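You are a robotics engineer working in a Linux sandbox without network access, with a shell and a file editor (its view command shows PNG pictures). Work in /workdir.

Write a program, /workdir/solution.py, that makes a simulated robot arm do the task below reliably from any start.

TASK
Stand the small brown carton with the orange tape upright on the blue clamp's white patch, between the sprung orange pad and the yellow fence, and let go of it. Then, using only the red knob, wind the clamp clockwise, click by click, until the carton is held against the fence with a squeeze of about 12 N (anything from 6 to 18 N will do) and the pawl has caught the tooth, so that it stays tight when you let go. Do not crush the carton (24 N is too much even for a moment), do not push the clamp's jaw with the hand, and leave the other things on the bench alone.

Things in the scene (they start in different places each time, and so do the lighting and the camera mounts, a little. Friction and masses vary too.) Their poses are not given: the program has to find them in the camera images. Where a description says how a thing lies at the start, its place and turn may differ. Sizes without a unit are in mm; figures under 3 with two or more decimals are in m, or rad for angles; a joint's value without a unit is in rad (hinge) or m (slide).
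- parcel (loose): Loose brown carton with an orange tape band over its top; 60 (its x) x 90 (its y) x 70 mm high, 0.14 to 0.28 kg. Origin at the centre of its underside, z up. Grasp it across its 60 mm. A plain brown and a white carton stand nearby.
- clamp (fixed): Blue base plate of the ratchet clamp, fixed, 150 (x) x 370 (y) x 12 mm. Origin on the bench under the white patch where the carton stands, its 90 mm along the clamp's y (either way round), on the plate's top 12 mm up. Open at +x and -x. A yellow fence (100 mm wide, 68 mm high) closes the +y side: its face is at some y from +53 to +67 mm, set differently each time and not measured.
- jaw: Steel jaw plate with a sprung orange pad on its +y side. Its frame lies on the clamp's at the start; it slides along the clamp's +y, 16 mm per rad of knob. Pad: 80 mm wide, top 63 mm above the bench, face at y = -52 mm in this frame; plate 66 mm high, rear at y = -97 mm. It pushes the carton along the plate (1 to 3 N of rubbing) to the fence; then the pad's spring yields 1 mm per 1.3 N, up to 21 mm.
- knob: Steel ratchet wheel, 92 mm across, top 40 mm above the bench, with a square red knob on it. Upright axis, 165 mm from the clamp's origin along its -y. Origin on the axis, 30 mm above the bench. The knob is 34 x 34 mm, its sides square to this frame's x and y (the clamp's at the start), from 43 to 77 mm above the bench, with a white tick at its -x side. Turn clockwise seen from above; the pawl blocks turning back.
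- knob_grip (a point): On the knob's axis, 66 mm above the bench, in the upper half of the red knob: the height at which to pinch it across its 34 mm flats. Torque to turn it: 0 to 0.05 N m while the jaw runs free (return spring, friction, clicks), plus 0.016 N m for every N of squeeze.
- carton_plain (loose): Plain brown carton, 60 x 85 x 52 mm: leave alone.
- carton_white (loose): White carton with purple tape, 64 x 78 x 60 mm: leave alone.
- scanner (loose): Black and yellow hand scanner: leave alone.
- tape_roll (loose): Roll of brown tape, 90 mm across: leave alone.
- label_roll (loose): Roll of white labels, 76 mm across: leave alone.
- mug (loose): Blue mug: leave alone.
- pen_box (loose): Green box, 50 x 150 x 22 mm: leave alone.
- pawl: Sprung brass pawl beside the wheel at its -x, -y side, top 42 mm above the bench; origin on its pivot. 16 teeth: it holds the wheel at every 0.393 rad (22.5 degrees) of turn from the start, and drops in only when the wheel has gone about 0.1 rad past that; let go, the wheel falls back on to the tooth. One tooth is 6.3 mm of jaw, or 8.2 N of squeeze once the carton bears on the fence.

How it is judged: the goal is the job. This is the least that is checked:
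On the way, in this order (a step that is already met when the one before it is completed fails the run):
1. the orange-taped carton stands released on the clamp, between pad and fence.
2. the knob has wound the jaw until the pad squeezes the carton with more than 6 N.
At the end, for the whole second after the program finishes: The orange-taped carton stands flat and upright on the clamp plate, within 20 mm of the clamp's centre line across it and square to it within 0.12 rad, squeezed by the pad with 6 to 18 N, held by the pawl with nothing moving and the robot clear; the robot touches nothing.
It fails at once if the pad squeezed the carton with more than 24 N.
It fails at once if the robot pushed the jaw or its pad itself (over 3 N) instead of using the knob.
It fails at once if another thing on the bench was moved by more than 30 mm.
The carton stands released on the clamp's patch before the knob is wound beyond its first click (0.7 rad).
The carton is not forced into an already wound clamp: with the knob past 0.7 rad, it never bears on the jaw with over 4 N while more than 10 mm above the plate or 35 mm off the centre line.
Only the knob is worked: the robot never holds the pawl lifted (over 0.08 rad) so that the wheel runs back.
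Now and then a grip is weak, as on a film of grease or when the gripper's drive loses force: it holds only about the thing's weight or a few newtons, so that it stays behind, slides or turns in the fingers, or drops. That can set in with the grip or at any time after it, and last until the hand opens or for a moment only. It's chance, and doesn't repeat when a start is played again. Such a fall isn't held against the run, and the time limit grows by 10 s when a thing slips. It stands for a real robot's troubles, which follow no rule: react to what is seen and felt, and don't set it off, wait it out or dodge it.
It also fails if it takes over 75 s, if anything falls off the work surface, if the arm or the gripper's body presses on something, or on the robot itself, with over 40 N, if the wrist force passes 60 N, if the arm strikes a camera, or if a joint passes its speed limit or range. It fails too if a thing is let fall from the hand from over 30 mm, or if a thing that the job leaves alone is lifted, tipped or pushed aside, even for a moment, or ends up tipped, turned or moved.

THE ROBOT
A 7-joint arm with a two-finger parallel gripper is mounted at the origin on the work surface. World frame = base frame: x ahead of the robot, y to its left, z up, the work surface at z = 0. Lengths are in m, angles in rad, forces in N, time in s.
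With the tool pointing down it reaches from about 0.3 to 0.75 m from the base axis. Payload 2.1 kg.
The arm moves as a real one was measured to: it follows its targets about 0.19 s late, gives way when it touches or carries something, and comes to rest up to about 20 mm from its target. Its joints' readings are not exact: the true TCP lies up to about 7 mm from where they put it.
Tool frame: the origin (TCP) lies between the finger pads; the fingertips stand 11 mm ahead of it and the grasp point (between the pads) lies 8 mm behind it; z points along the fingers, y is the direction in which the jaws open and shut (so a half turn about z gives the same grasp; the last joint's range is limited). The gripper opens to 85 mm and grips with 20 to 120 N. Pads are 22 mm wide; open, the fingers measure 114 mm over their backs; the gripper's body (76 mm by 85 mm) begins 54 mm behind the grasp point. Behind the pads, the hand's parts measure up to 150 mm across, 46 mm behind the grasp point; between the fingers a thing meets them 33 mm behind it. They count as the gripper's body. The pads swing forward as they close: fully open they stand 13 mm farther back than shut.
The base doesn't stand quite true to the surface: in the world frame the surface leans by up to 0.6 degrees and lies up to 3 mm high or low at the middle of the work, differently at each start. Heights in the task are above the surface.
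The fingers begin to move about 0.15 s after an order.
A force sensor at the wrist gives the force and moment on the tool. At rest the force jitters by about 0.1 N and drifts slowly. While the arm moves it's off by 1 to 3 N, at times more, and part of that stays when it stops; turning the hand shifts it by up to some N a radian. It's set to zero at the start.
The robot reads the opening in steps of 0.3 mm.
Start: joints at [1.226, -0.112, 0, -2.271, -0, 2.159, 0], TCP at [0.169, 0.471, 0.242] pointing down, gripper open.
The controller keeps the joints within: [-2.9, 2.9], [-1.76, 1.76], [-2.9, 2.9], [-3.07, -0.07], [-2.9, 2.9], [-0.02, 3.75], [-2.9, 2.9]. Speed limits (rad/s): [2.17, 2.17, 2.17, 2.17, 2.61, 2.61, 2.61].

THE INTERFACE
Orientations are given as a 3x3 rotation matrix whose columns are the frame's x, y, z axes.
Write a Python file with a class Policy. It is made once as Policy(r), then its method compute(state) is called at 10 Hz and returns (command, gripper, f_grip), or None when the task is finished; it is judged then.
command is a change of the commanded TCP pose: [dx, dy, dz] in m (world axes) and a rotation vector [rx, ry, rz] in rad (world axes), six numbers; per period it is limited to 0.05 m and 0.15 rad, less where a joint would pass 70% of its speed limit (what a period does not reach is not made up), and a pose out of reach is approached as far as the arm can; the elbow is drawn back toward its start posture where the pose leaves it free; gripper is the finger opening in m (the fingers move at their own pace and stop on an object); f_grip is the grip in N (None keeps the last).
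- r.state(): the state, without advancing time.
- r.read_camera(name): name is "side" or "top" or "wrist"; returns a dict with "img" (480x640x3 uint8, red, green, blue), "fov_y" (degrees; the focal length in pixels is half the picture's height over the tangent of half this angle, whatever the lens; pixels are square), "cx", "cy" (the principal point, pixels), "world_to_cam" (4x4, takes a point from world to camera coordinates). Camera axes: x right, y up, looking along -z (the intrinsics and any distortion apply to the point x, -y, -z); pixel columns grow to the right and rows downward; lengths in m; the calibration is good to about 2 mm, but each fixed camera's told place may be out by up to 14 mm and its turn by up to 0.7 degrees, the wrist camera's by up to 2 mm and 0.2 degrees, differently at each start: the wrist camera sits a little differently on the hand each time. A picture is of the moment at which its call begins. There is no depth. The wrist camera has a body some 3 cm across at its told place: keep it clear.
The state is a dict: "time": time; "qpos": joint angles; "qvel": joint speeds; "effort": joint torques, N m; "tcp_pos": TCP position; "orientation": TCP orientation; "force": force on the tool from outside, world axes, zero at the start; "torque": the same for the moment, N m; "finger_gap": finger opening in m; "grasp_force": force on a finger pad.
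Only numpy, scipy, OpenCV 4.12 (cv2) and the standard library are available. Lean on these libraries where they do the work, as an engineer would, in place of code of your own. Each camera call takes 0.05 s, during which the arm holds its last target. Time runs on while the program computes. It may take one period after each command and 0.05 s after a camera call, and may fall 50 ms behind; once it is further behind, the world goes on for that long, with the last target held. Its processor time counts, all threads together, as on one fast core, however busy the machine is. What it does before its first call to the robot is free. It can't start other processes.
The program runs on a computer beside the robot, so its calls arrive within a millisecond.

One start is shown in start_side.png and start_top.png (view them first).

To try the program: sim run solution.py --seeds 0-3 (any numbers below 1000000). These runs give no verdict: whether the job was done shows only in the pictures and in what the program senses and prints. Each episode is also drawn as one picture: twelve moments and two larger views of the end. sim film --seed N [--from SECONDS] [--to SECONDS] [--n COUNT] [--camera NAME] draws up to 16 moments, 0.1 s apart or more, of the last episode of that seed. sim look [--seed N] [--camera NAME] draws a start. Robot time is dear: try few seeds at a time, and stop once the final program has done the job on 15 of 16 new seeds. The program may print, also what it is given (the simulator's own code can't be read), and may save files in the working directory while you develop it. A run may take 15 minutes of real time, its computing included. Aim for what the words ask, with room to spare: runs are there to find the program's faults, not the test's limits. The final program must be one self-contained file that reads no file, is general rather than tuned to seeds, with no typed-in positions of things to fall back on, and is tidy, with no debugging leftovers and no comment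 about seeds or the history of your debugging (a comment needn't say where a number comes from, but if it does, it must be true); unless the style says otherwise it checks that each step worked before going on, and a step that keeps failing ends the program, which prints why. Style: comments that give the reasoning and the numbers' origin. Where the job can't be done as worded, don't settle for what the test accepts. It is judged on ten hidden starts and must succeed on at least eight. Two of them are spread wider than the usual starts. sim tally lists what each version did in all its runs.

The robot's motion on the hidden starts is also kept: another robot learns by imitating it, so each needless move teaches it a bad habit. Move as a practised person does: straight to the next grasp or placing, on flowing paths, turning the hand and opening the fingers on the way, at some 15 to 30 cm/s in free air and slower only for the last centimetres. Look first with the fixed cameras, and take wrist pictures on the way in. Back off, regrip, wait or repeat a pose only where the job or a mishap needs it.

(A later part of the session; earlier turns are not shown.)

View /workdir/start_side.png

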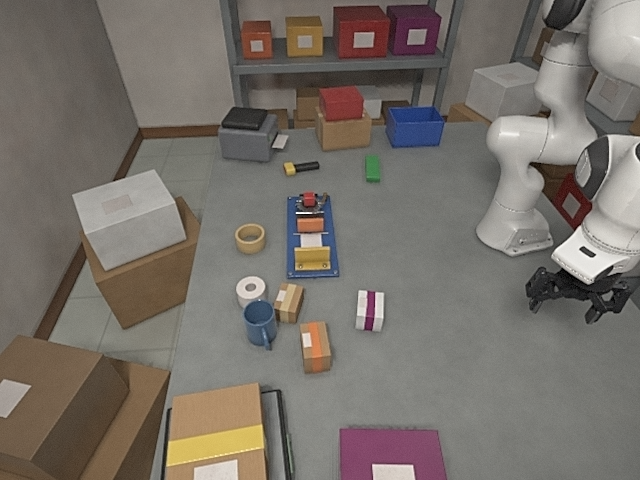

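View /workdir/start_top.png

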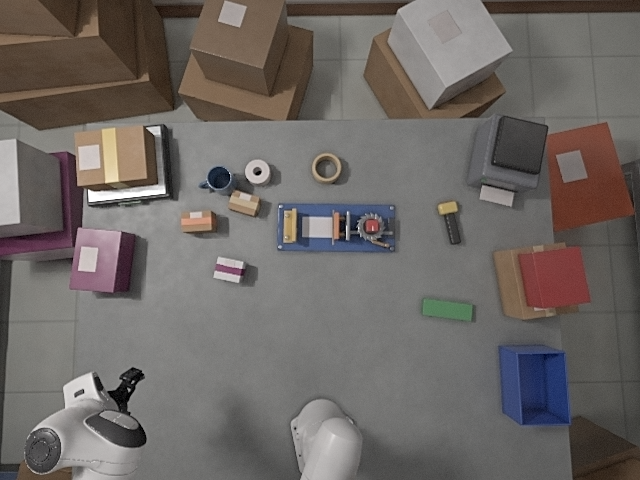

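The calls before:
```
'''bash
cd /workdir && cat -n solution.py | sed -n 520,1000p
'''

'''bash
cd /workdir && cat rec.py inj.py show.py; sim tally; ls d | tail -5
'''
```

```text
   520	
   521	    def look(self, camera="wrist"):
   522	        self.sense(self.robot.state())
   523	        self.hand_in_picture, self.picture_time = self.arm.frame, self.arm.time
   524	        view = View(self.robot.read_camera(camera), finger_boxes(self.arm.frame, self.gap))
   525	        self.sense(self.robot.state())
   526	        return view
   527	
   528	    def wait(self, seconds, until=lambda: False):
   529	        """Let time pass until the condition holds; returns whether it does."""
   530	        end = self.arm.time + seconds
   531	        while not until() and self.arm.time < end - 0.01:
   532	            yield
   533	        return until()
   534	
   535	    def job(self):
   536	        self.survey()
   537	        yield from self.persist(self.load_carton, self.find_carton_again)
   538	        yield from self.persist(self.wind_clamp, self.find_knob_again)
   539	
   540	    def persist(self, step, recover):
   541	        for tries_left in reversed(range(TRIES)):
   542	            try:
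   543	                return (yield from step())
   544	            except Mishap as what:
   545	                print(f"At {self.arm.time:.1f} s: {what}")
   546	                if not tries_left:
   547	                    raise Failure(f"{what}, and {TRIES} tries are used up") from what
   548	            yield from recover()
   549	
   550	    # Seeing
   551	
   552	    def survey(self):
   553	        """Find the clamp, the carton and the mug from above, or from the side if that fails."""
   554	        for camera in ("top", "side"):
   555	            view = self.look(camera)
   556	            found = find_clamp(view)
   557	            if found is None:
   558	                continue
   559	            fit = Estimate(clamp_model, found, (0.01, 0.01, 0.01, 0.05, 0.005, 0.005, 0.005, 0.001))
   560	            fit.update(view)
   561	            # Only the place, the turn and the fence are kept, as loosely as a fixed camera warrants.
   562	            self.clamp = Estimate(clamp_model, fit.value * (1, 1, 0, 1, 0, 0, 1, 0),
   563	                                  (0.015, 0.015, 0.005, 0.03, 0.008, 0.008, 0.003, 0.005))
   564	            if self.spot_carton(view):
   565	                self.surveyed, self.mugs = self.carton.value[XY].copy(), find_mugs(view)
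   566	                return
   567	        raise Failure(f"the fixed cameras do not show the {'clamp' if found is None else 'carton'}")
   568	
   569	    def spot_carton(self, view, lean=0.008):
   570	        """Look for the carton anywhere in the picture, and start a new, loose estimate of it."""
   571	        found = find_carton(view, self.clamp.value)
   572	        if found is None:
   573	            return False
   574	        fit = Estimate(carton_model, found, (0.005, 0.005, 0.002, 0.1, lean, lean))
   575	        if not fit.update(view.behind(clamp_uprights(self.clamp.value))):
   576	            return False
   577	        self.carton = Estimate(carton_model, fit.value, (0.02, 0.02, 0.006, 0.06, lean, lean))
   578	        return True
   579	
   580	    def see(self, thing, view, search):
   581	        """Refine a fixed thing's estimate. The first fits search for it and need a good part of it in sight."""
   582	        if thing.fits:
   583	            thing.loosen(self.DRIFT)
   584	        if thing.fits < 3:
   585	            return thing.update(view, 0.012 if thing.fits else search, least=50)
   586	        return thing.update(view)
   587	
   588	    def see_carton(self, view, search):
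   589	        return self.see(self.carton, view.behind(clamp_uprights(self.clamp.value)), search)
   590	
   591	    def see_clamp(self, view, carton_frame):
   592	        return self.see(self.clamp, view.behind(carton_boxes(carton_frame)), 0.02)
   593	
   594	    def see_held(self, view):
   595	        """Follow the carton in the fingers, where a weak grip may let it slide or swing."""
   596	        if self.gap < CARTON_WIDTH - 0.008:
   597	            self.held = None
   598	            raise Mishap("the carton slipped out of the fingers")
   599	        view = view.behind(clamp_uprights(self.clamp.value))
   600	        self.held.loosen((0.0005, 0.001, 0.002, 0.003, 0.002, 0.015))
   601	        if self.held.update(view):
   602	            return
   603	        guesses = [pose_of(frame([0, 0, -slide, 0, 0, swing]) @ self.held.frame)
   604	                   for slide in np.arange(0, 0.031, 0.006) for swing in (-0.3, -0.15, 0, 0.15, 0.3)]
   605	        best = max(guesses, key=lambda guess: view.match(self.held.model(guess))[1])
   606	        moved = Estimate(self.held.model, best, (0.002, 0.006, 0.006, 0.02, 0.01, 0.1))
   607	        if moved.update(view):
   608	            self.held = moved
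   609	
   610	    # Moving
   611	
   612	    def hand_pose(self, T):
   613	        return pose_of(T, self.arm.goal[3])
   614	
   615	    def close_in(self, goal, watch, gate, tolerance, what, delay=0.0):
   616	        """Travel to above goal(), which watch() keeps up to date and confirms, sinking to the gate height over it.
   617	
   618	        Returns as soon as the hand is near the gate and lined up (across, along, yaw) to go on down.
   619	        """
   620	        arm, target = self.arm, goal()
   621	        if np.linalg.norm(arm.pose[XY] - target[XY]) < 0.01:    # already round the thing: no need to rise
   622	            gate = np.clip(arm.goal[2] - target[2], 0, gate)
   623	        duration = arm.travel_time(target)
   624	        arrival = arm.time + delay + duration
   625	        arm.move(LEVEL, target, duration, delay)
   626	        sink = min(duration, 0.4 + 8 * abs(arm.goal[2] - target[2] - gate)) + 0.3
   627	        arm.move_axis(Z, target[2] + gate, sink, arrival + 0.4 - sink - arm.time)
   628	        confirmed = False
   629	        while arm.time < arrival + 3.0:
   630	            yield
   631	            # A picture stretches the period to 0.15 s, and the hand may turn only 0.15 rad in one.
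   632	            turning = abs(arm.reference(arm.time + 0.15)[3] - arm.reference(arm.time)[3]) > 0.13
   633	            if turning and arm.time < self.picture_time + 0.3:
   634	                continue
   635	            confirmed = watch()
   636	            target, left = goal(), max(arrival - arm.time, 0.35)
   637	            arm.move(LEVEL, target, left)
   638	            arm.move_axis(Z, target[2] + gate, left)
   639	            miss = pose_of(np.linalg.inv(frame(target)) @ arm.frame)
   640	            if confirmed and (abs(miss[[0, 1, 3]]) < tolerance).all() and miss[2] < gate + 0.03:
   641	                return
   642	        raise Mishap(f"could not {'line up with' if confirmed else 'see'} {what}")
   643	
   644	    def straddle(self, goal, watch, tolerance, what):
   645	        """Lower the open fingers round a thing, feeling for anything in their way."""
   646	        arm, unloaded = self.arm, self.force[2]
   647	        duration = 0.35 + 6 * abs(arm.pose[2] - goal()[2])
   648	        end = arm.time + duration
   649	        arm.move(Z, goal(), duration)
   650	        while arm.time < end + 1.5:
   651	            yield
   652	            if self.force[2] - unloaded > 8:
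   653	                arm.halt()
   654	                arm.move_axis(Z, arm.pose[2] + 0.04, 0.5)
   655	                yield from self.wait(0.7)
   656	                raise Mishap(f"the fingers met something above {what}")
   657	            if arm.time < end - 0.2:
   658	                watch()
   659	                arm.move(ALL, goal(), 0.35)
   660	            # What is left of the way is covered before the fingers meet.
   661	            elif (arm.pose[2] - arm.goal[2] < 0.005
   662	                  and np.linalg.norm(arm.pose[XY] - arm.goal[XY]) < tolerance * (1 + (arm.time > end + 0.5))):
   663	                return
   664	        raise Mishap(f"the hand did not get down to {what}")
   665	
   666	    def grip(self, width, force, what):
   667	        self.opening, self.grip_force = 0.0, force
   668	        yield from self.wait(1.5, lambda: self.gap < width + 0.005)
   669	        self.arm.trimmed = []
   670	        firm = yield from self.wait(0.4, lambda: self.pad_force > 0.6 * force)
   671	        if abs(self.gap - width) > 0.004:
   672	            raise Mishap(f"the fingers closed to {1000 * self.gap:.0f} mm on {what}")
   673	        if not firm:
   674	            raise Mishap(f"the grip on {what} is weak")
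   675	
   676	    def let_go(self, opening):
   677	        self.opening, self.held = opening, None
   678	        if not (yield from self.wait(2.0, lambda: self.gap > opening - 0.012)):
   679	            raise Failure("the fingers do not open")
   680	        self.arm.trimmed = ALL
   681	
   682	    def rise(self, height):
   683	        if self.arm.goal[2] < height:
   684	            duration = 0.35 + 4 * (height - self.arm.goal[2])
   685	            self.arm.move_axis(Z, height, duration)
   686	            yield from self.wait(duration)
   687	
   688	    # The carton
   689	
   690	    def carton_grasp(self):
   691	        """The grasp as a frame on the carton."""
   692	        # Of the two ways round, take the one that turns the hand least, here and then to the clamp.
   693	        # The last joint stands at about bearing - yaw - pi/2 and must stay inside its 2.9 rad.
   694	        bearing = np.arctan2(self.carton.value[1], self.carton.value[0])
   695	        turn = min((turn for turn in np.pi * np.arange(-2, 3)
   696	                    if abs(bearing - self.carton.value[3] - turn - np.pi / 2) < 2.65),
   697	                   key=lambda turn: sum(abs(self.carton.value[3] + turn - yaw)
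   698	                                        for yaw in (self.arm.pose[3], self.clamp.value[3])))
   699	        along, height = 0.0, CARTON_GRIP_HEIGHT
   700	        for mug in self.mugs:
   701	            # The knuckles, 150 mm across and some 40 mm thick, come down to about the mug's rim.
   702	            mug = apply(np.linalg.inv(self.carton.frame), np.r_[mug, 0])[:2]
   703	            if np.linalg.norm(np.maximum(abs(mug) - (0.075, 0.02), 0)) < MUG_RADIUS + 0.005:
   704	                along, height = -np.clip(mug[1], -0.015, 0.015), CARTON_GRIP_HEIGHT + 0.009
   705	        return offset(y=along, z=height, yaw=turn)
   706	
   707	    def carry_height(self):
   708	        start, way = self.carton.value[XY], self.clamp.value[XY] - self.carton.value[XY]
   709	        for mug in self.mugs:
   710	            nearest = start + way * np.clip((mug - start) @ way / (way @ way + 1e-9), 0, 1)
   711	            if np.linalg.norm(mug - nearest) < MUG_RADIUS + 0.07:   # the carton's corners reach out 54 mm
   712	                return MUG_HEIGHT + 0.02
   713	        return CARRY_HEIGHT
   714	
   715	    def load_carton(self):
   716	        if self.held is None:
   717	            if self.carton_in_place():      # it may have slipped out just where it belongs
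   718	                self.arm.move_axis(Z, self.over_carton(), 0.5)
   719	                return
   720	            yield from self.pick_carton()
   721	        yield from self.lift_carton()
   722	        yield from self.place_carton()
   723	
   724	    def over_carton(self):
   725	        """The TCP height at which the fingertips clear the standing carton."""
   726	        return self.carton.value[2] + CARTON_HEIGHT + FINGERTIP + 0.007
   727	
   728	    def pick_carton(self):
   729	        arm, grasp = self.arm, self.carton_grasp()
   730	
   731	        def goal():
   732	            return self.hand_pose(self.carton.frame @ grasp @ offset(x=-self.grip_centre))
   733	
   734	        def watch():
   735	            if np.linalg.norm(arm.pose[XY] - self.carton.value[XY]) < 0.13:     # in the camera's field
   736	                self.see_carton(self.look(), 0.04)
   737	            return self.carton.fits >= 2
   738	
   739	        self.opening = CARTON_OPENING
   740	        gate = CARTON_HEIGHT + FINGERTIP + 0.005 - grasp[2, 3]
   741	        yield from self.close_in(goal, watch, gate, (0.004, 0.008, 0.06), "the carton")
   742	        if self.surveyed is not None:
   743	            # The fixed camera is out by much the same for everything it saw.
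   744	            shift, self.surveyed = self.carton.value[XY] - self.surveyed, None
   745	            self.clamp.value[XY] += shift
   746	            self.mugs = [mug + shift for mug in self.mugs]
   747	        yield from self.straddle(goal, watch, 0.006, "the carton")
   748	        yield from self.grip(CARTON_WIDTH, CARTON_FORCE, "the carton")
   749	        # The fingers have centred and squared the carton, and it looks alike either way round.
   750	        _, along, up, *_ = pose_of(np.linalg.inv(arm.frame) @ self.carton.frame)
   751	        self.held = Estimate(lambda pose: carton_boxes(self.hand_in_picture @ frame(pose)),
   752	                             (self.grip_centre, along, up, 0, 0, 0), (0.002, 0.002, 0.002, 0.015, 0.015, 0.015))
   753	        self.picked_at, self.picked_depth = arm.pose.copy(), up
   754	
   755	    def slid(self):
   756	        return self.picked_depth - self.held.value[2]
   757	
   758	    def set_back_if_sliding(self):
   759	        """Only a new grip mends a weak one, so a sliding carton goes back while its place is still below."""
   760	        arm = self.arm
   761	        if self.slid() < 0.007 or np.linalg.norm(arm.pose[XY] - self.picked_at[XY]) > 0.012:
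   762	            return
   763	        arm.halt()
   764	        stopped = arm.time + 0.3    # the hand runs on, and its fingers may come off the carton meanwhile
   765	        while arm.time < stopped + 2.5:
   766	            yield
   767	            self.see_held(self.look())
   768	            if arm.time > stopped:
   769	                down = self.picked_at + self.slid() * UP
   770	                if arm.pose[2] < down[2] + 0.005:
   771	                    self.held = None
   772	                    break
   773	                arm.move(ALL, down, 0.7)
   774	        raise Mishap("the carton slid in the fingers")
   775	
   776	    def lift_carton(self):
   777	        """Start the lift, and return once the carton is seen to come along."""
   778	        arm, start, end = self.arm, self.arm.pose[2], self.arm.time + 2.0
   779	        height = self.carry_height() - self.held.value[2]
   780	        arm.trimmed = ALL
   781	        arm.move_axis(Z, height, 0.8)
   782	        while arm.pose[2] < min(start + 0.012, height - 0.01):
   783	            if arm.time > end:
   784	                raise Failure("the carton cannot be lifted")
   785	            yield
   786	            self.see_held(self.look())
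   787	            yield from self.set_back_if_sliding()
   788	
   789	    def place_carton(self):
   790	        arm = self.arm
   791	
   792	        def goal():
   793	            # Toward the middle of the slot, but wholly on the patch, which is 4 mm longer at each end.
   794	            along = min((PAD_FACE + self.clamp.value[FENCE]) / 2, 0.003)
   795	            return self.hand_pose(self.clamp.frame @ offset(y=along, z=PLATE_TOP) @ np.linalg.inv(self.held.frame))
   796	
   797	        def watch():
   798	            view = self.look()
   799	            self.see_held(view)
   800	            if np.linalg.norm(arm.pose[XY] - self.clamp.value[XY]) < 0.2:
   801	                self.see_clamp(view, self.hand_in_picture @ self.held.frame)
   802	            return self.clamp.fits >= 2
   803	
   804	        # The slot leaves at least 7 mm at each end of the carton.
   805	        gate = FENCE_TOP + 0.008 - PLATE_TOP
   806	        for _ in self.close_in(goal, watch, gate, (0.006, 0.0035, 0.04), "the clamp", 0.05):
   807	            yield from self.set_back_if_sliding()
   808	            yield
   809	        # Aim a little into the plate, so that the slow end of the stroke is felt to land.
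   810	        hanging, end, press = self.force[2], arm.time + 0.95, 0.003 * UP
   811	        arm.move(Z, goal() - press, end - arm.time)
   812	        # The reading is up to 3 N out in motion, so only a firm push counts before the plate is near.
   813	        while self.force[2] - hanging < (4 if arm.pose[2] < goal()[2] + 0.005 else 8):
   814	            if arm.time < end - 0.2:
   815	                watch()
   816	                arm.move(ALL, goal() - press, 0.35)
   817	            elif arm.pose[2] < goal()[2] - 0.004 or arm.time > end + 1.0:
   818	                break       # it is down, but slides in the fingers instead of bearing on them
   819	            elif arm.time > end:
   820	                arm.move(Z, arm.goal - press / 2, 0.2)
   821	            yield
   822	        arm.halt()
   823	        if arm.pose[2] > goal()[2] + 0.012:
   824	            raise Mishap("the carton landed on the pad or the fence")
   825	        arm.trimmed = []
   826	        self.grip_centre = np.clip(apply(self.held.frame, np.array([0, 0, CARTON_GRIP_HEIGHT]))[0], -0.004, 0.004)
   827	        self.carton = Estimate(carton_model, pose_of(arm.frame @ self.held.frame),
   828	                               (0.003, 0.003, 0.003, 0.03, 0.01, 0.01))
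   829	        yield from self.let_go(WIDE_OPEN)
   830	        arm.move_axis(Z, self.over_carton(), 0.5)
   831	        for _ in range(2):
   832	            yield
   833	            view = self.look()
   834	            self.see_carton(view, 0.008)
   835	            self.see_clamp(view, self.carton.frame)
   836	            if self.carton_in_place():
   837	                return
   838	        raise Mishap("the carton does not stand square on the patch")
   839	
   840	    def carton_in_place(self):
   841	        """Whether the wrist camera has seen it upright on the patch, well inside the 20 mm and 0.12 rad allowed."""
   842	        x, y, z, yaw, *lean = pose_of(np.linalg.inv(self.clamp.frame) @ self.carton.frame)
   843	        return (self.carton.fits and self.clamp.fits and abs(x) < 0.012 and abs(y) < 0.022
   844	                and abs(z - PLATE_TOP) < 0.008 and abs(wrap(yaw, np.pi)) < 0.08 and np.hypot(*lean) < 0.06)
   845	
   846	    def find_carton_again(self):
   847	        """After a mishap: unless the carton is still held, open the hand and see where the carton now stands."""
   848	        arm = self.arm
   849	        arm.halt()
   850	        if self.held is not None:
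   851	            return
   852	        yield from self.let_go(max(self.opening, CARTON_OPENING))
   853	        # It often stands where it last stood, between the fingers.
   854	        yield
   855	        self.carton = Estimate(carton_model, self.carton.value, (0.006, 0.006, 0.003, 0.08, 0.01, 0.01))
   856	        if self.see_carton(self.look(), 0.012):
   857	            across, along, _, yaw, *_ = pose_of(np.linalg.inv(self.carton.frame) @ arm.frame)
   858	            if np.hypot(across, along) > 0.008 or abs(wrap(yaw, np.pi)) > 0.1:
   859	                yield from self.rise(self.over_carton() + 0.01)
   860	            return
   861	        yield from self.rise(0.15)
   862	        view = self.look()
   863	        if self.spot_carton(view, lean=0.08):       # it may stand with an edge on the plate
   864	            self.see_carton(view, 0.008)
   865	            return
   866	        if any(self.spot_carton(self.look(camera), lean=0.08) for camera in ("top", "side")):
   867	            return
   868	        # The hand itself may hide it: draw up and back toward the start, out of the fixed cameras' way.
   869	        aside = arm.goal + (self.home - arm.goal) * [0.6, 0.6, 1, 0, 1, 1]
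   870	        duration = arm.travel_time(aside)
   871	        arm.move(ALL, aside, duration)
   872	        yield from self.wait(duration)
   873	        if not any(self.spot_carton(self.look(camera), lean=0.08) for camera in ("top", "side")):
   874	            raise Failure("the carton is nowhere to be seen standing upright")
   875	
   876	    # The knob
   877	
   878	    def wind_clamp(self):
   879	        if self.tooth is None or self.clamp.value[KNOB] < (self.tooth - 0.5) * TOOTH:
   880	            yield from self.take_knob()
   881	            yield from self.turn_knob()
   882	            yield from self.find_knob_again()
   883	            if self.clamp.value[KNOB] < (self.tooth - 0.5) * TOOTH:
   884	                raise Mishap("the wheel ran back when it was let go")
   885	        yield from self.rise(self.over_carton() + 0.02)
   886	        tooth = round(self.clamp.value[KNOB] / TOOTH)
   887	        print(f"Done: the pawl holds tooth {tooth}, a squeeze of about "
   888	              f"{(tooth * TOOTH - self.touch()) * SQUEEZE_PER_RAD:.1f} N.")
   889	
   890	    def take_knob(self):
   891	        arm = self.arm
   892	
   893	        def goal():
   894	            knob = self.clamp.frame @ offset(y=KNOB_Y, z=KNOB_GRIP_HEIGHT, yaw=-self.clamp.value[KNOB])
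   895	            return self.hand_pose(knob @ offset(x=-self.grip_centre))
   896	
   897	        def watch():
   898	            if np.linalg.norm(arm.pose[XY] - self.carton.value[XY]) > CARTON_LENGTH / 2:
   899	                self.opening = KNOB_OPENING
   900	            return self.see_clamp(self.look(), self.carton.frame)
   901	
   902	        # The delay lets the fingertips rise above the pad and the jaw before they pass them.
   903	        gate = KNOB_TOP + FINGERTIP + 0.003 - KNOB_GRIP_HEIGHT
   904	        yield from self.close_in(goal, watch, gate, (0.005, 0.008, 0.06), "the knob", 0.15)
   905	        yield from self.straddle(goal, watch, 0.003, "the knob")
   906	        self.idle_force, self.idle_twist, self.unwound_yaw = self.force, self.twist, self.clamp.value[3]
   907	        yield from self.grip(KNOB_WIDTH, KNOB_FORCE, "the knob")
   908	        yield
   909	        self.knob_gap = self.gap
   910	
   911	    def seen_touch(self):
   912	        """The knob's angle at which the carton meets the fence, by where the fence was seen."""
   913	        return (np.clip(self.clamp.value[FENCE], *FENCE_RANGE) - PAD_FACE - CARTON_LENGTH) / JAW_PER_RAD
   914	
   915	    def felt_squeeze(self):
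   916	        """The angles read from about the touch on, and the squeeze that the torque tells at each.
   917	
   918	        The torque reading has an offset of its own while the knob is gripped, so it is taken relative
   919	        to the stretch before the touch, when the pad bears only the carton's rubbing (1 to 3 N).
   920	        """
   921	        angle, torque = np.reshape(self.readings, (-1, 2)).T
   922	        late = angle > self.seen_touch() - 0.05
   923	        sliding = ~late & (angle > self.seen_touch() - 0.05 - 1.5 * TOOTH)
   924	        if not sliding.any():
   925	            return angle[:0], torque[:0]
   926	        return angle[late], (torque[late] - np.median(torque[sliding])) / JAW_PER_RAD + 2.0
   927	
   928	    def touch(self):
   929	        """The angle of the touch by sight and feel together, each weighed by its variance."""
   930	        seen = self.seen_touch()
   931	        angle, squeeze = self.felt_squeeze()
   932	        felt = (angle - squeeze / SQUEEZE_PER_RAD)[squeeze > 5]
   933	        if len(felt) == 0:
   934	            return seen
   935	        # Against measured spring compressions, sight is good to about 0.03 rad and feel to 0.05.
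   936	        # A large disagreement more likely means that an edge was mistaken, so it counts against sight.
   937	        difference = np.median(felt) - seen
   938	        sight = self.clamp.covariance[FENCE, FENCE] / JAW_PER_RAD ** 2 + 0.03 ** 2 + (difference / 3) ** 2
   939	        feel = 0.05 ** 2 * (1 + 2 / len(felt))
   940	        return seen + difference * sight / (sight + feel)
   941	
   942	    def turn_knob(self):
   943	        """Wind on through the clicks, slowing toward just past the tooth that gives nearest to 12 N."""
   944	        arm, rate, end = self.arm, 0.0, self.arm.time + 10.0
   945	        arm.trimmed = YAW
   946	        while arm.time < end:
   947	            ordered = self.unwound_yaw - arm.goal[3]
   948	            # A tooth can no longer be chosen once the hand is bound for the click after it.
   949	            self.tooth = max(round((self.touch() + SQUEEZE / SQUEEZE_PER_RAD) / TOOTH), int(ordered / TOOTH))
   950	            top = self.tooth * TOOTH + PAST_TOOTH
   951	            left = max(top - ordered, 0)
   952	            rate = min(rate + 0.2, 0.9, np.sqrt(1.6 * left), left / 0.1)
   953	            arm.move_axis(YAW, arm.goal[3] - 0.1 * rate, 0.1)
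   954	            # The knob's axis is fixed, so the hand gives way to any load beyond the sensor's error.
   955	            load = self.force - self.idle_force
   956	            arm.trim[:3] += 0.00025 * load * max(0, 1 - 1.5 / (np.linalg.norm(load) + 1e-9))
   957	            yield
   958	            self.knob_angle = self.unwound_yaw - arm.pose[3]
   959	            # A square knob cannot turn in the fingers without prising them apart.
   960	            if abs(self.gap - self.knob_gap) > 0.001:
   961	                raise Mishap("the knob slipped in the fingers")
   962	            self.readings.append((self.knob_angle, self.twist - self.idle_twist))
   963	            squeeze = self.felt_squeeze()[1][-2:]
   964	            if len(squeeze) and squeeze.mean() > MOST_SQUEEZE:
   965	                self.tooth = int((self.knob_angle - PAST_TOOTH) / TOOTH)    # enough: settle for the last click
   966	                return
   967	            if self.readings[-1][1] > MOST_TORQUE:
   968	                raise Failure("the knob is far too stiff")
   969	            if self.knob_angle > top - 0.015:
   970	                if len(squeeze) and squeeze.mean() < 5:
   971	                    raise Failure("no squeeze is felt where the carton should bear on the fence")
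   972	                return
   973	        raise Mishap("the knob does not turn")
   974	
   975	    def find_knob_again(self):
   976	        """Let go of the knob, and see on which tooth the wheel rests."""
   977	        self.arm.halt()
   978	        yield from self.let_go(max(self.opening, KNOB_OPENING))
   979	        # It has fallen back from where the hand had it. A square looks the same every four teeth.
   980	        highest = int(self.knob_angle / TOOTH + 0.5)
   981	        teeth = range(max(highest - 3, 0), highest + 1)
   982	        fence_sigma = np.sqrt(self.clamp.covariance[FENCE, FENCE])
   983	        for _ in range(TRIES):
   984	            view = self.look().behind(self.carton.boxes)
   985	            best = best_pose(view, clamp_model, [np.r_[self.clamp.value[:KNOB], n * TOOTH] for n in teeth], 0.3)
   986	            if best is not None:
   987	                seen = Estimate(clamp_model, best, (0.004, 0.004, 0.003, 0.02, 0.005, 0.005, fence_sigma, 0.03))
   988	                if seen.update(view):
   989	                    seen.fits, self.clamp = self.clamp.fits, seen
   990	                    return
   991	            yield
   992	        raise Failure("the wrist camera does not show where the knob rests")
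```

```text

import pickle as _pk, time as _tm
_Inner=Policy
class _R:
    def __init__(s,r,log): s.r=r; s.log=log
    def state(s): return s.r.state()
    def read_camera(s,n):
        st=s.r.state(); c=s.r.read_camera(n); s.log['shots'].append((n,st,c)); return c
_LOG={'shots':[],'steps':[],'fits':[]}
_upd=Estimate.update
def _update(self,view,*a,**k):
    ok=_upd(self,view,*a,**k)
    name='clamp' if len(self.value)==8 else 'carton' if self.model is carton_model else 'held'
    _LOG['fits'].append((len(_LOG['shots'])-1,name,ok,self.value.copy(),np.sqrt(np.diag(self.covariance)),[(b.T,b.lo,b.hi,b.colour) for b in self.boxes]))
    return ok
Estimate.update=_update
class Policy:
    def __init__(s,r):
        for v in _LOG.values(): v.clear()
        s.log=_LOG; s.p=_Inner(_R(r,s.log)); s.name='d/run_%d_%s.pkl'%(_tm.time()*1000,__import__('os').urandom(2).hex())
    def dump(s):
        s.log['shots'][:]=[(n,st,{**c,'img':cv2.imencode('.png',c['img'],[cv2.IMWRITE_PNG_COMPRESSION,1])[1]}) for n,st,c in s.log['shots']]
        _pk.dump(s.log,open(s.name,'wb')); print(s.name)
    def compute(s,st):
        t=_tm.process_time()
        try: o=s.p.compute(st)
        except BaseException:
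            s.dump(); raise
        g=s.p.steps; n=[]
        while g is not None and getattr(g,'gi_frame',None): n.append(g.gi_code.co_name); g=g.gi_yieldfrom
        a=s.p.arm
        d=dict(ph='/'.join(x for x in n if x not in('job','_job2','persist','load_carton','wind_clamp')),goal=a.goal.copy(),trim=a.trim.copy(),pose=a.pose.copy(),ref=a.reference(a.time-.195),uy=getattr(s.p,'unwound_yaw',None),it=getattr(s.p,'idle_twist',None))
        s.log['steps'].append((st,o,_tm.process_time()-t,d))
        if o is None: s.dump()
        return o
_tk=_Inner.turn_knob
def _tk2(self):
    try: yield from _tk(self)
    finally:
        a,q=self.felt_squeeze();f=(a-q/SQUEEZE_PER_RAD)[q>5]
        print('  [dev] tooth',self.tooth,'seen N %.1f'%((self.tooth*TOOTH-self.seen_touch())*20.8),'felt N %.1f'%((self.tooth*TOOTH-np.median(f))*20.8 if len(f) else -1),'peak felt %.1f'%(q.max() if len(q) else -1),'fence %.1f'%(self.clamp.value[6]*1000))
_tk2.__code__=_tk2.__code__.replace(co_name='job')
_Inner.turn_knob=_tk2

_P2=Policy
class Policy(_P2):
    n1=n2=0
    def compute(s,st):
        o=_P2.compute(s,st)
        if o is None: return o
        p=s.p;ph=s.log['steps'][-1][3]['ph']
        if 'place' in ph and p.held is not None and s.n1==0:
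            d=np.linalg.norm(p.arm.pose[:2]-p.clamp.value[:2]);D=np.linalg.norm(p.picked_at[:2]-p.clamp.value[:2])
            if 1-d/D>=DROP: s.n1=1;print('  [inject] drop',st['time'])
        if 0<s.n1<4: s.n1+=1;return o[0],.063,o[2]
        if 'turn' in ph and s.n2==0 and p.knob_angle>SLIP: s.n2=1;print('  [inject] slip',st['time'])
        if 0<s.n2<5: s.n2+=1;return o[0],.044,o[2]
        return o
from tools import *
from solution import *
import sys
k=sys.argv[1]; L=load(int(k) if len(k)<5 else k); what=sys.argv[2]
t0,t1=(float(sys.argv[3]),float(sys.argv[4])) if len(sys.argv)>3 else (0,99)
f=lambda v,s=1000,w=6,d=1:' '.join(f'{x*s:{w}.{d}f}' for x in v)
if 's' in what:
  for s,o,t,d in L['steps']:
    if t0<=s['time']<=t1: print('%5.2f %-22s'%(s['time'],d['ph'][:22]),f(d['pose'][:3]),'%6.3f'%d['pose'][3],'|e',f((d['pose']-d['ref'])[:4],w=5),'|tr',f(d['trim'][:4],w=4,d=0),'|F',f(s['force'],1,5),'Tz %6.3f gap %.1f gf %4.1f'%(s['torque'][2],s['finger_gap']*1000,s['grasp_force']),'th %.3f'%(d['uy']-pose_of(np.block([[s['orientation']@HAND_IN_TOOL,np.zeros((3,1))],[np.zeros((1,3)),1]]),d['pose'][3])[3]) if d['uy'] is not None else '','c%d'%(t*1000))
if 'f' in what:
  for i,n,ok,v,sg,b in L['fits']:
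    if t0<=L['shots'][i][1]['time']<=t1: print(i,'%.2f'%L['shots'][i][1]['time'],n,ok,f(v,w=7),'|',f(sg,w=4))
if 'p' in what:
  ims=[]
  for i,(n,s,c) in enumerate(L['shots']):
    if not t0<=s['time']<=t1: continue
    im=c['img'].copy(); v=View(c)
    for j,nm,ok,val,sg,bs in L['fits']:
      if j!=i: continue
      B=[Box(T,*(np.c_[lo,hi]*1000),col) for T,lo,hi,col in bs]
      for _,_,px,_,_ in v.trace(B,.003):
        for q in px: cv2.circle(im,tuple(np.round(q).astype(int)),1,(0,255,0) if ok else (255,0,0),-1)
    cv2.putText(im,'%d %.2f'%(i,s['time']),(5,30),0,1,(255,255,0),2); ims.append(im)
  if len(ims)>20: ims=[ims[int(round(j))] for j in np.linspace(0,len(ims)-1,20)]
  sheet(ims,5 if len(ims)>9 else 3,sc=.6 if len(ims)>9 else 1)
version 1, probe.py: 2 runs, on seeds 1-2; peak wrist force 0 N, highest fall 0 mm, largest shift of a thing to be left alone 0 mm
version 2, t.py: 1 runs, on seeds 1; peak wrist force 1 N, highest fall 0 mm, largest shift of a thing to be left alone 0 mm
version 3, t.py: 1 runs, on seeds 1; peak wrist force 22 N, highest fall 0 mm, largest shift of a thing to be left alone 0 mm
version 4, t.py: 3 runs, on seeds 2-4; peak wrist force 18 N, highest fall 0 mm, largest shift of a thing to be left alone 0 mm
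version 5, t.py: 3 runs, on seeds 9-11; peak wrist force 14 N, highest fall 0 mm, largest shift of a thing to be left alone 0 mm
version 6, t.py: 4 runs, on seeds 12-15; peak wrist force 19 N, highest fall 0 mm, largest shift of a thing to be left alone 0 mm
version 7, t.py: 1 runs, on seeds 12; peak wrist force 14 N, highest fall 64 mm, largest shift of a thing to be left alone 0 mm
version 8, t.py: 1 runs, on seeds 16; peak wrist force 4 N, highest fall 10 mm, largest shift of a thing to be left alone 0 mm
version 9, t.py: 1 runs, on seeds 18; peak wrist force 33 N, highest fall 7 mm, largest shift of a thing to be left alone 0 mm
The program as it stands hasn't run.
run_1799219324762_20af.pkl
run_1799219387234_8550.pkl
run_1799219471190_eb1c.pkl
start_1799216437859.pkl
start_1799216438646.pkl
```

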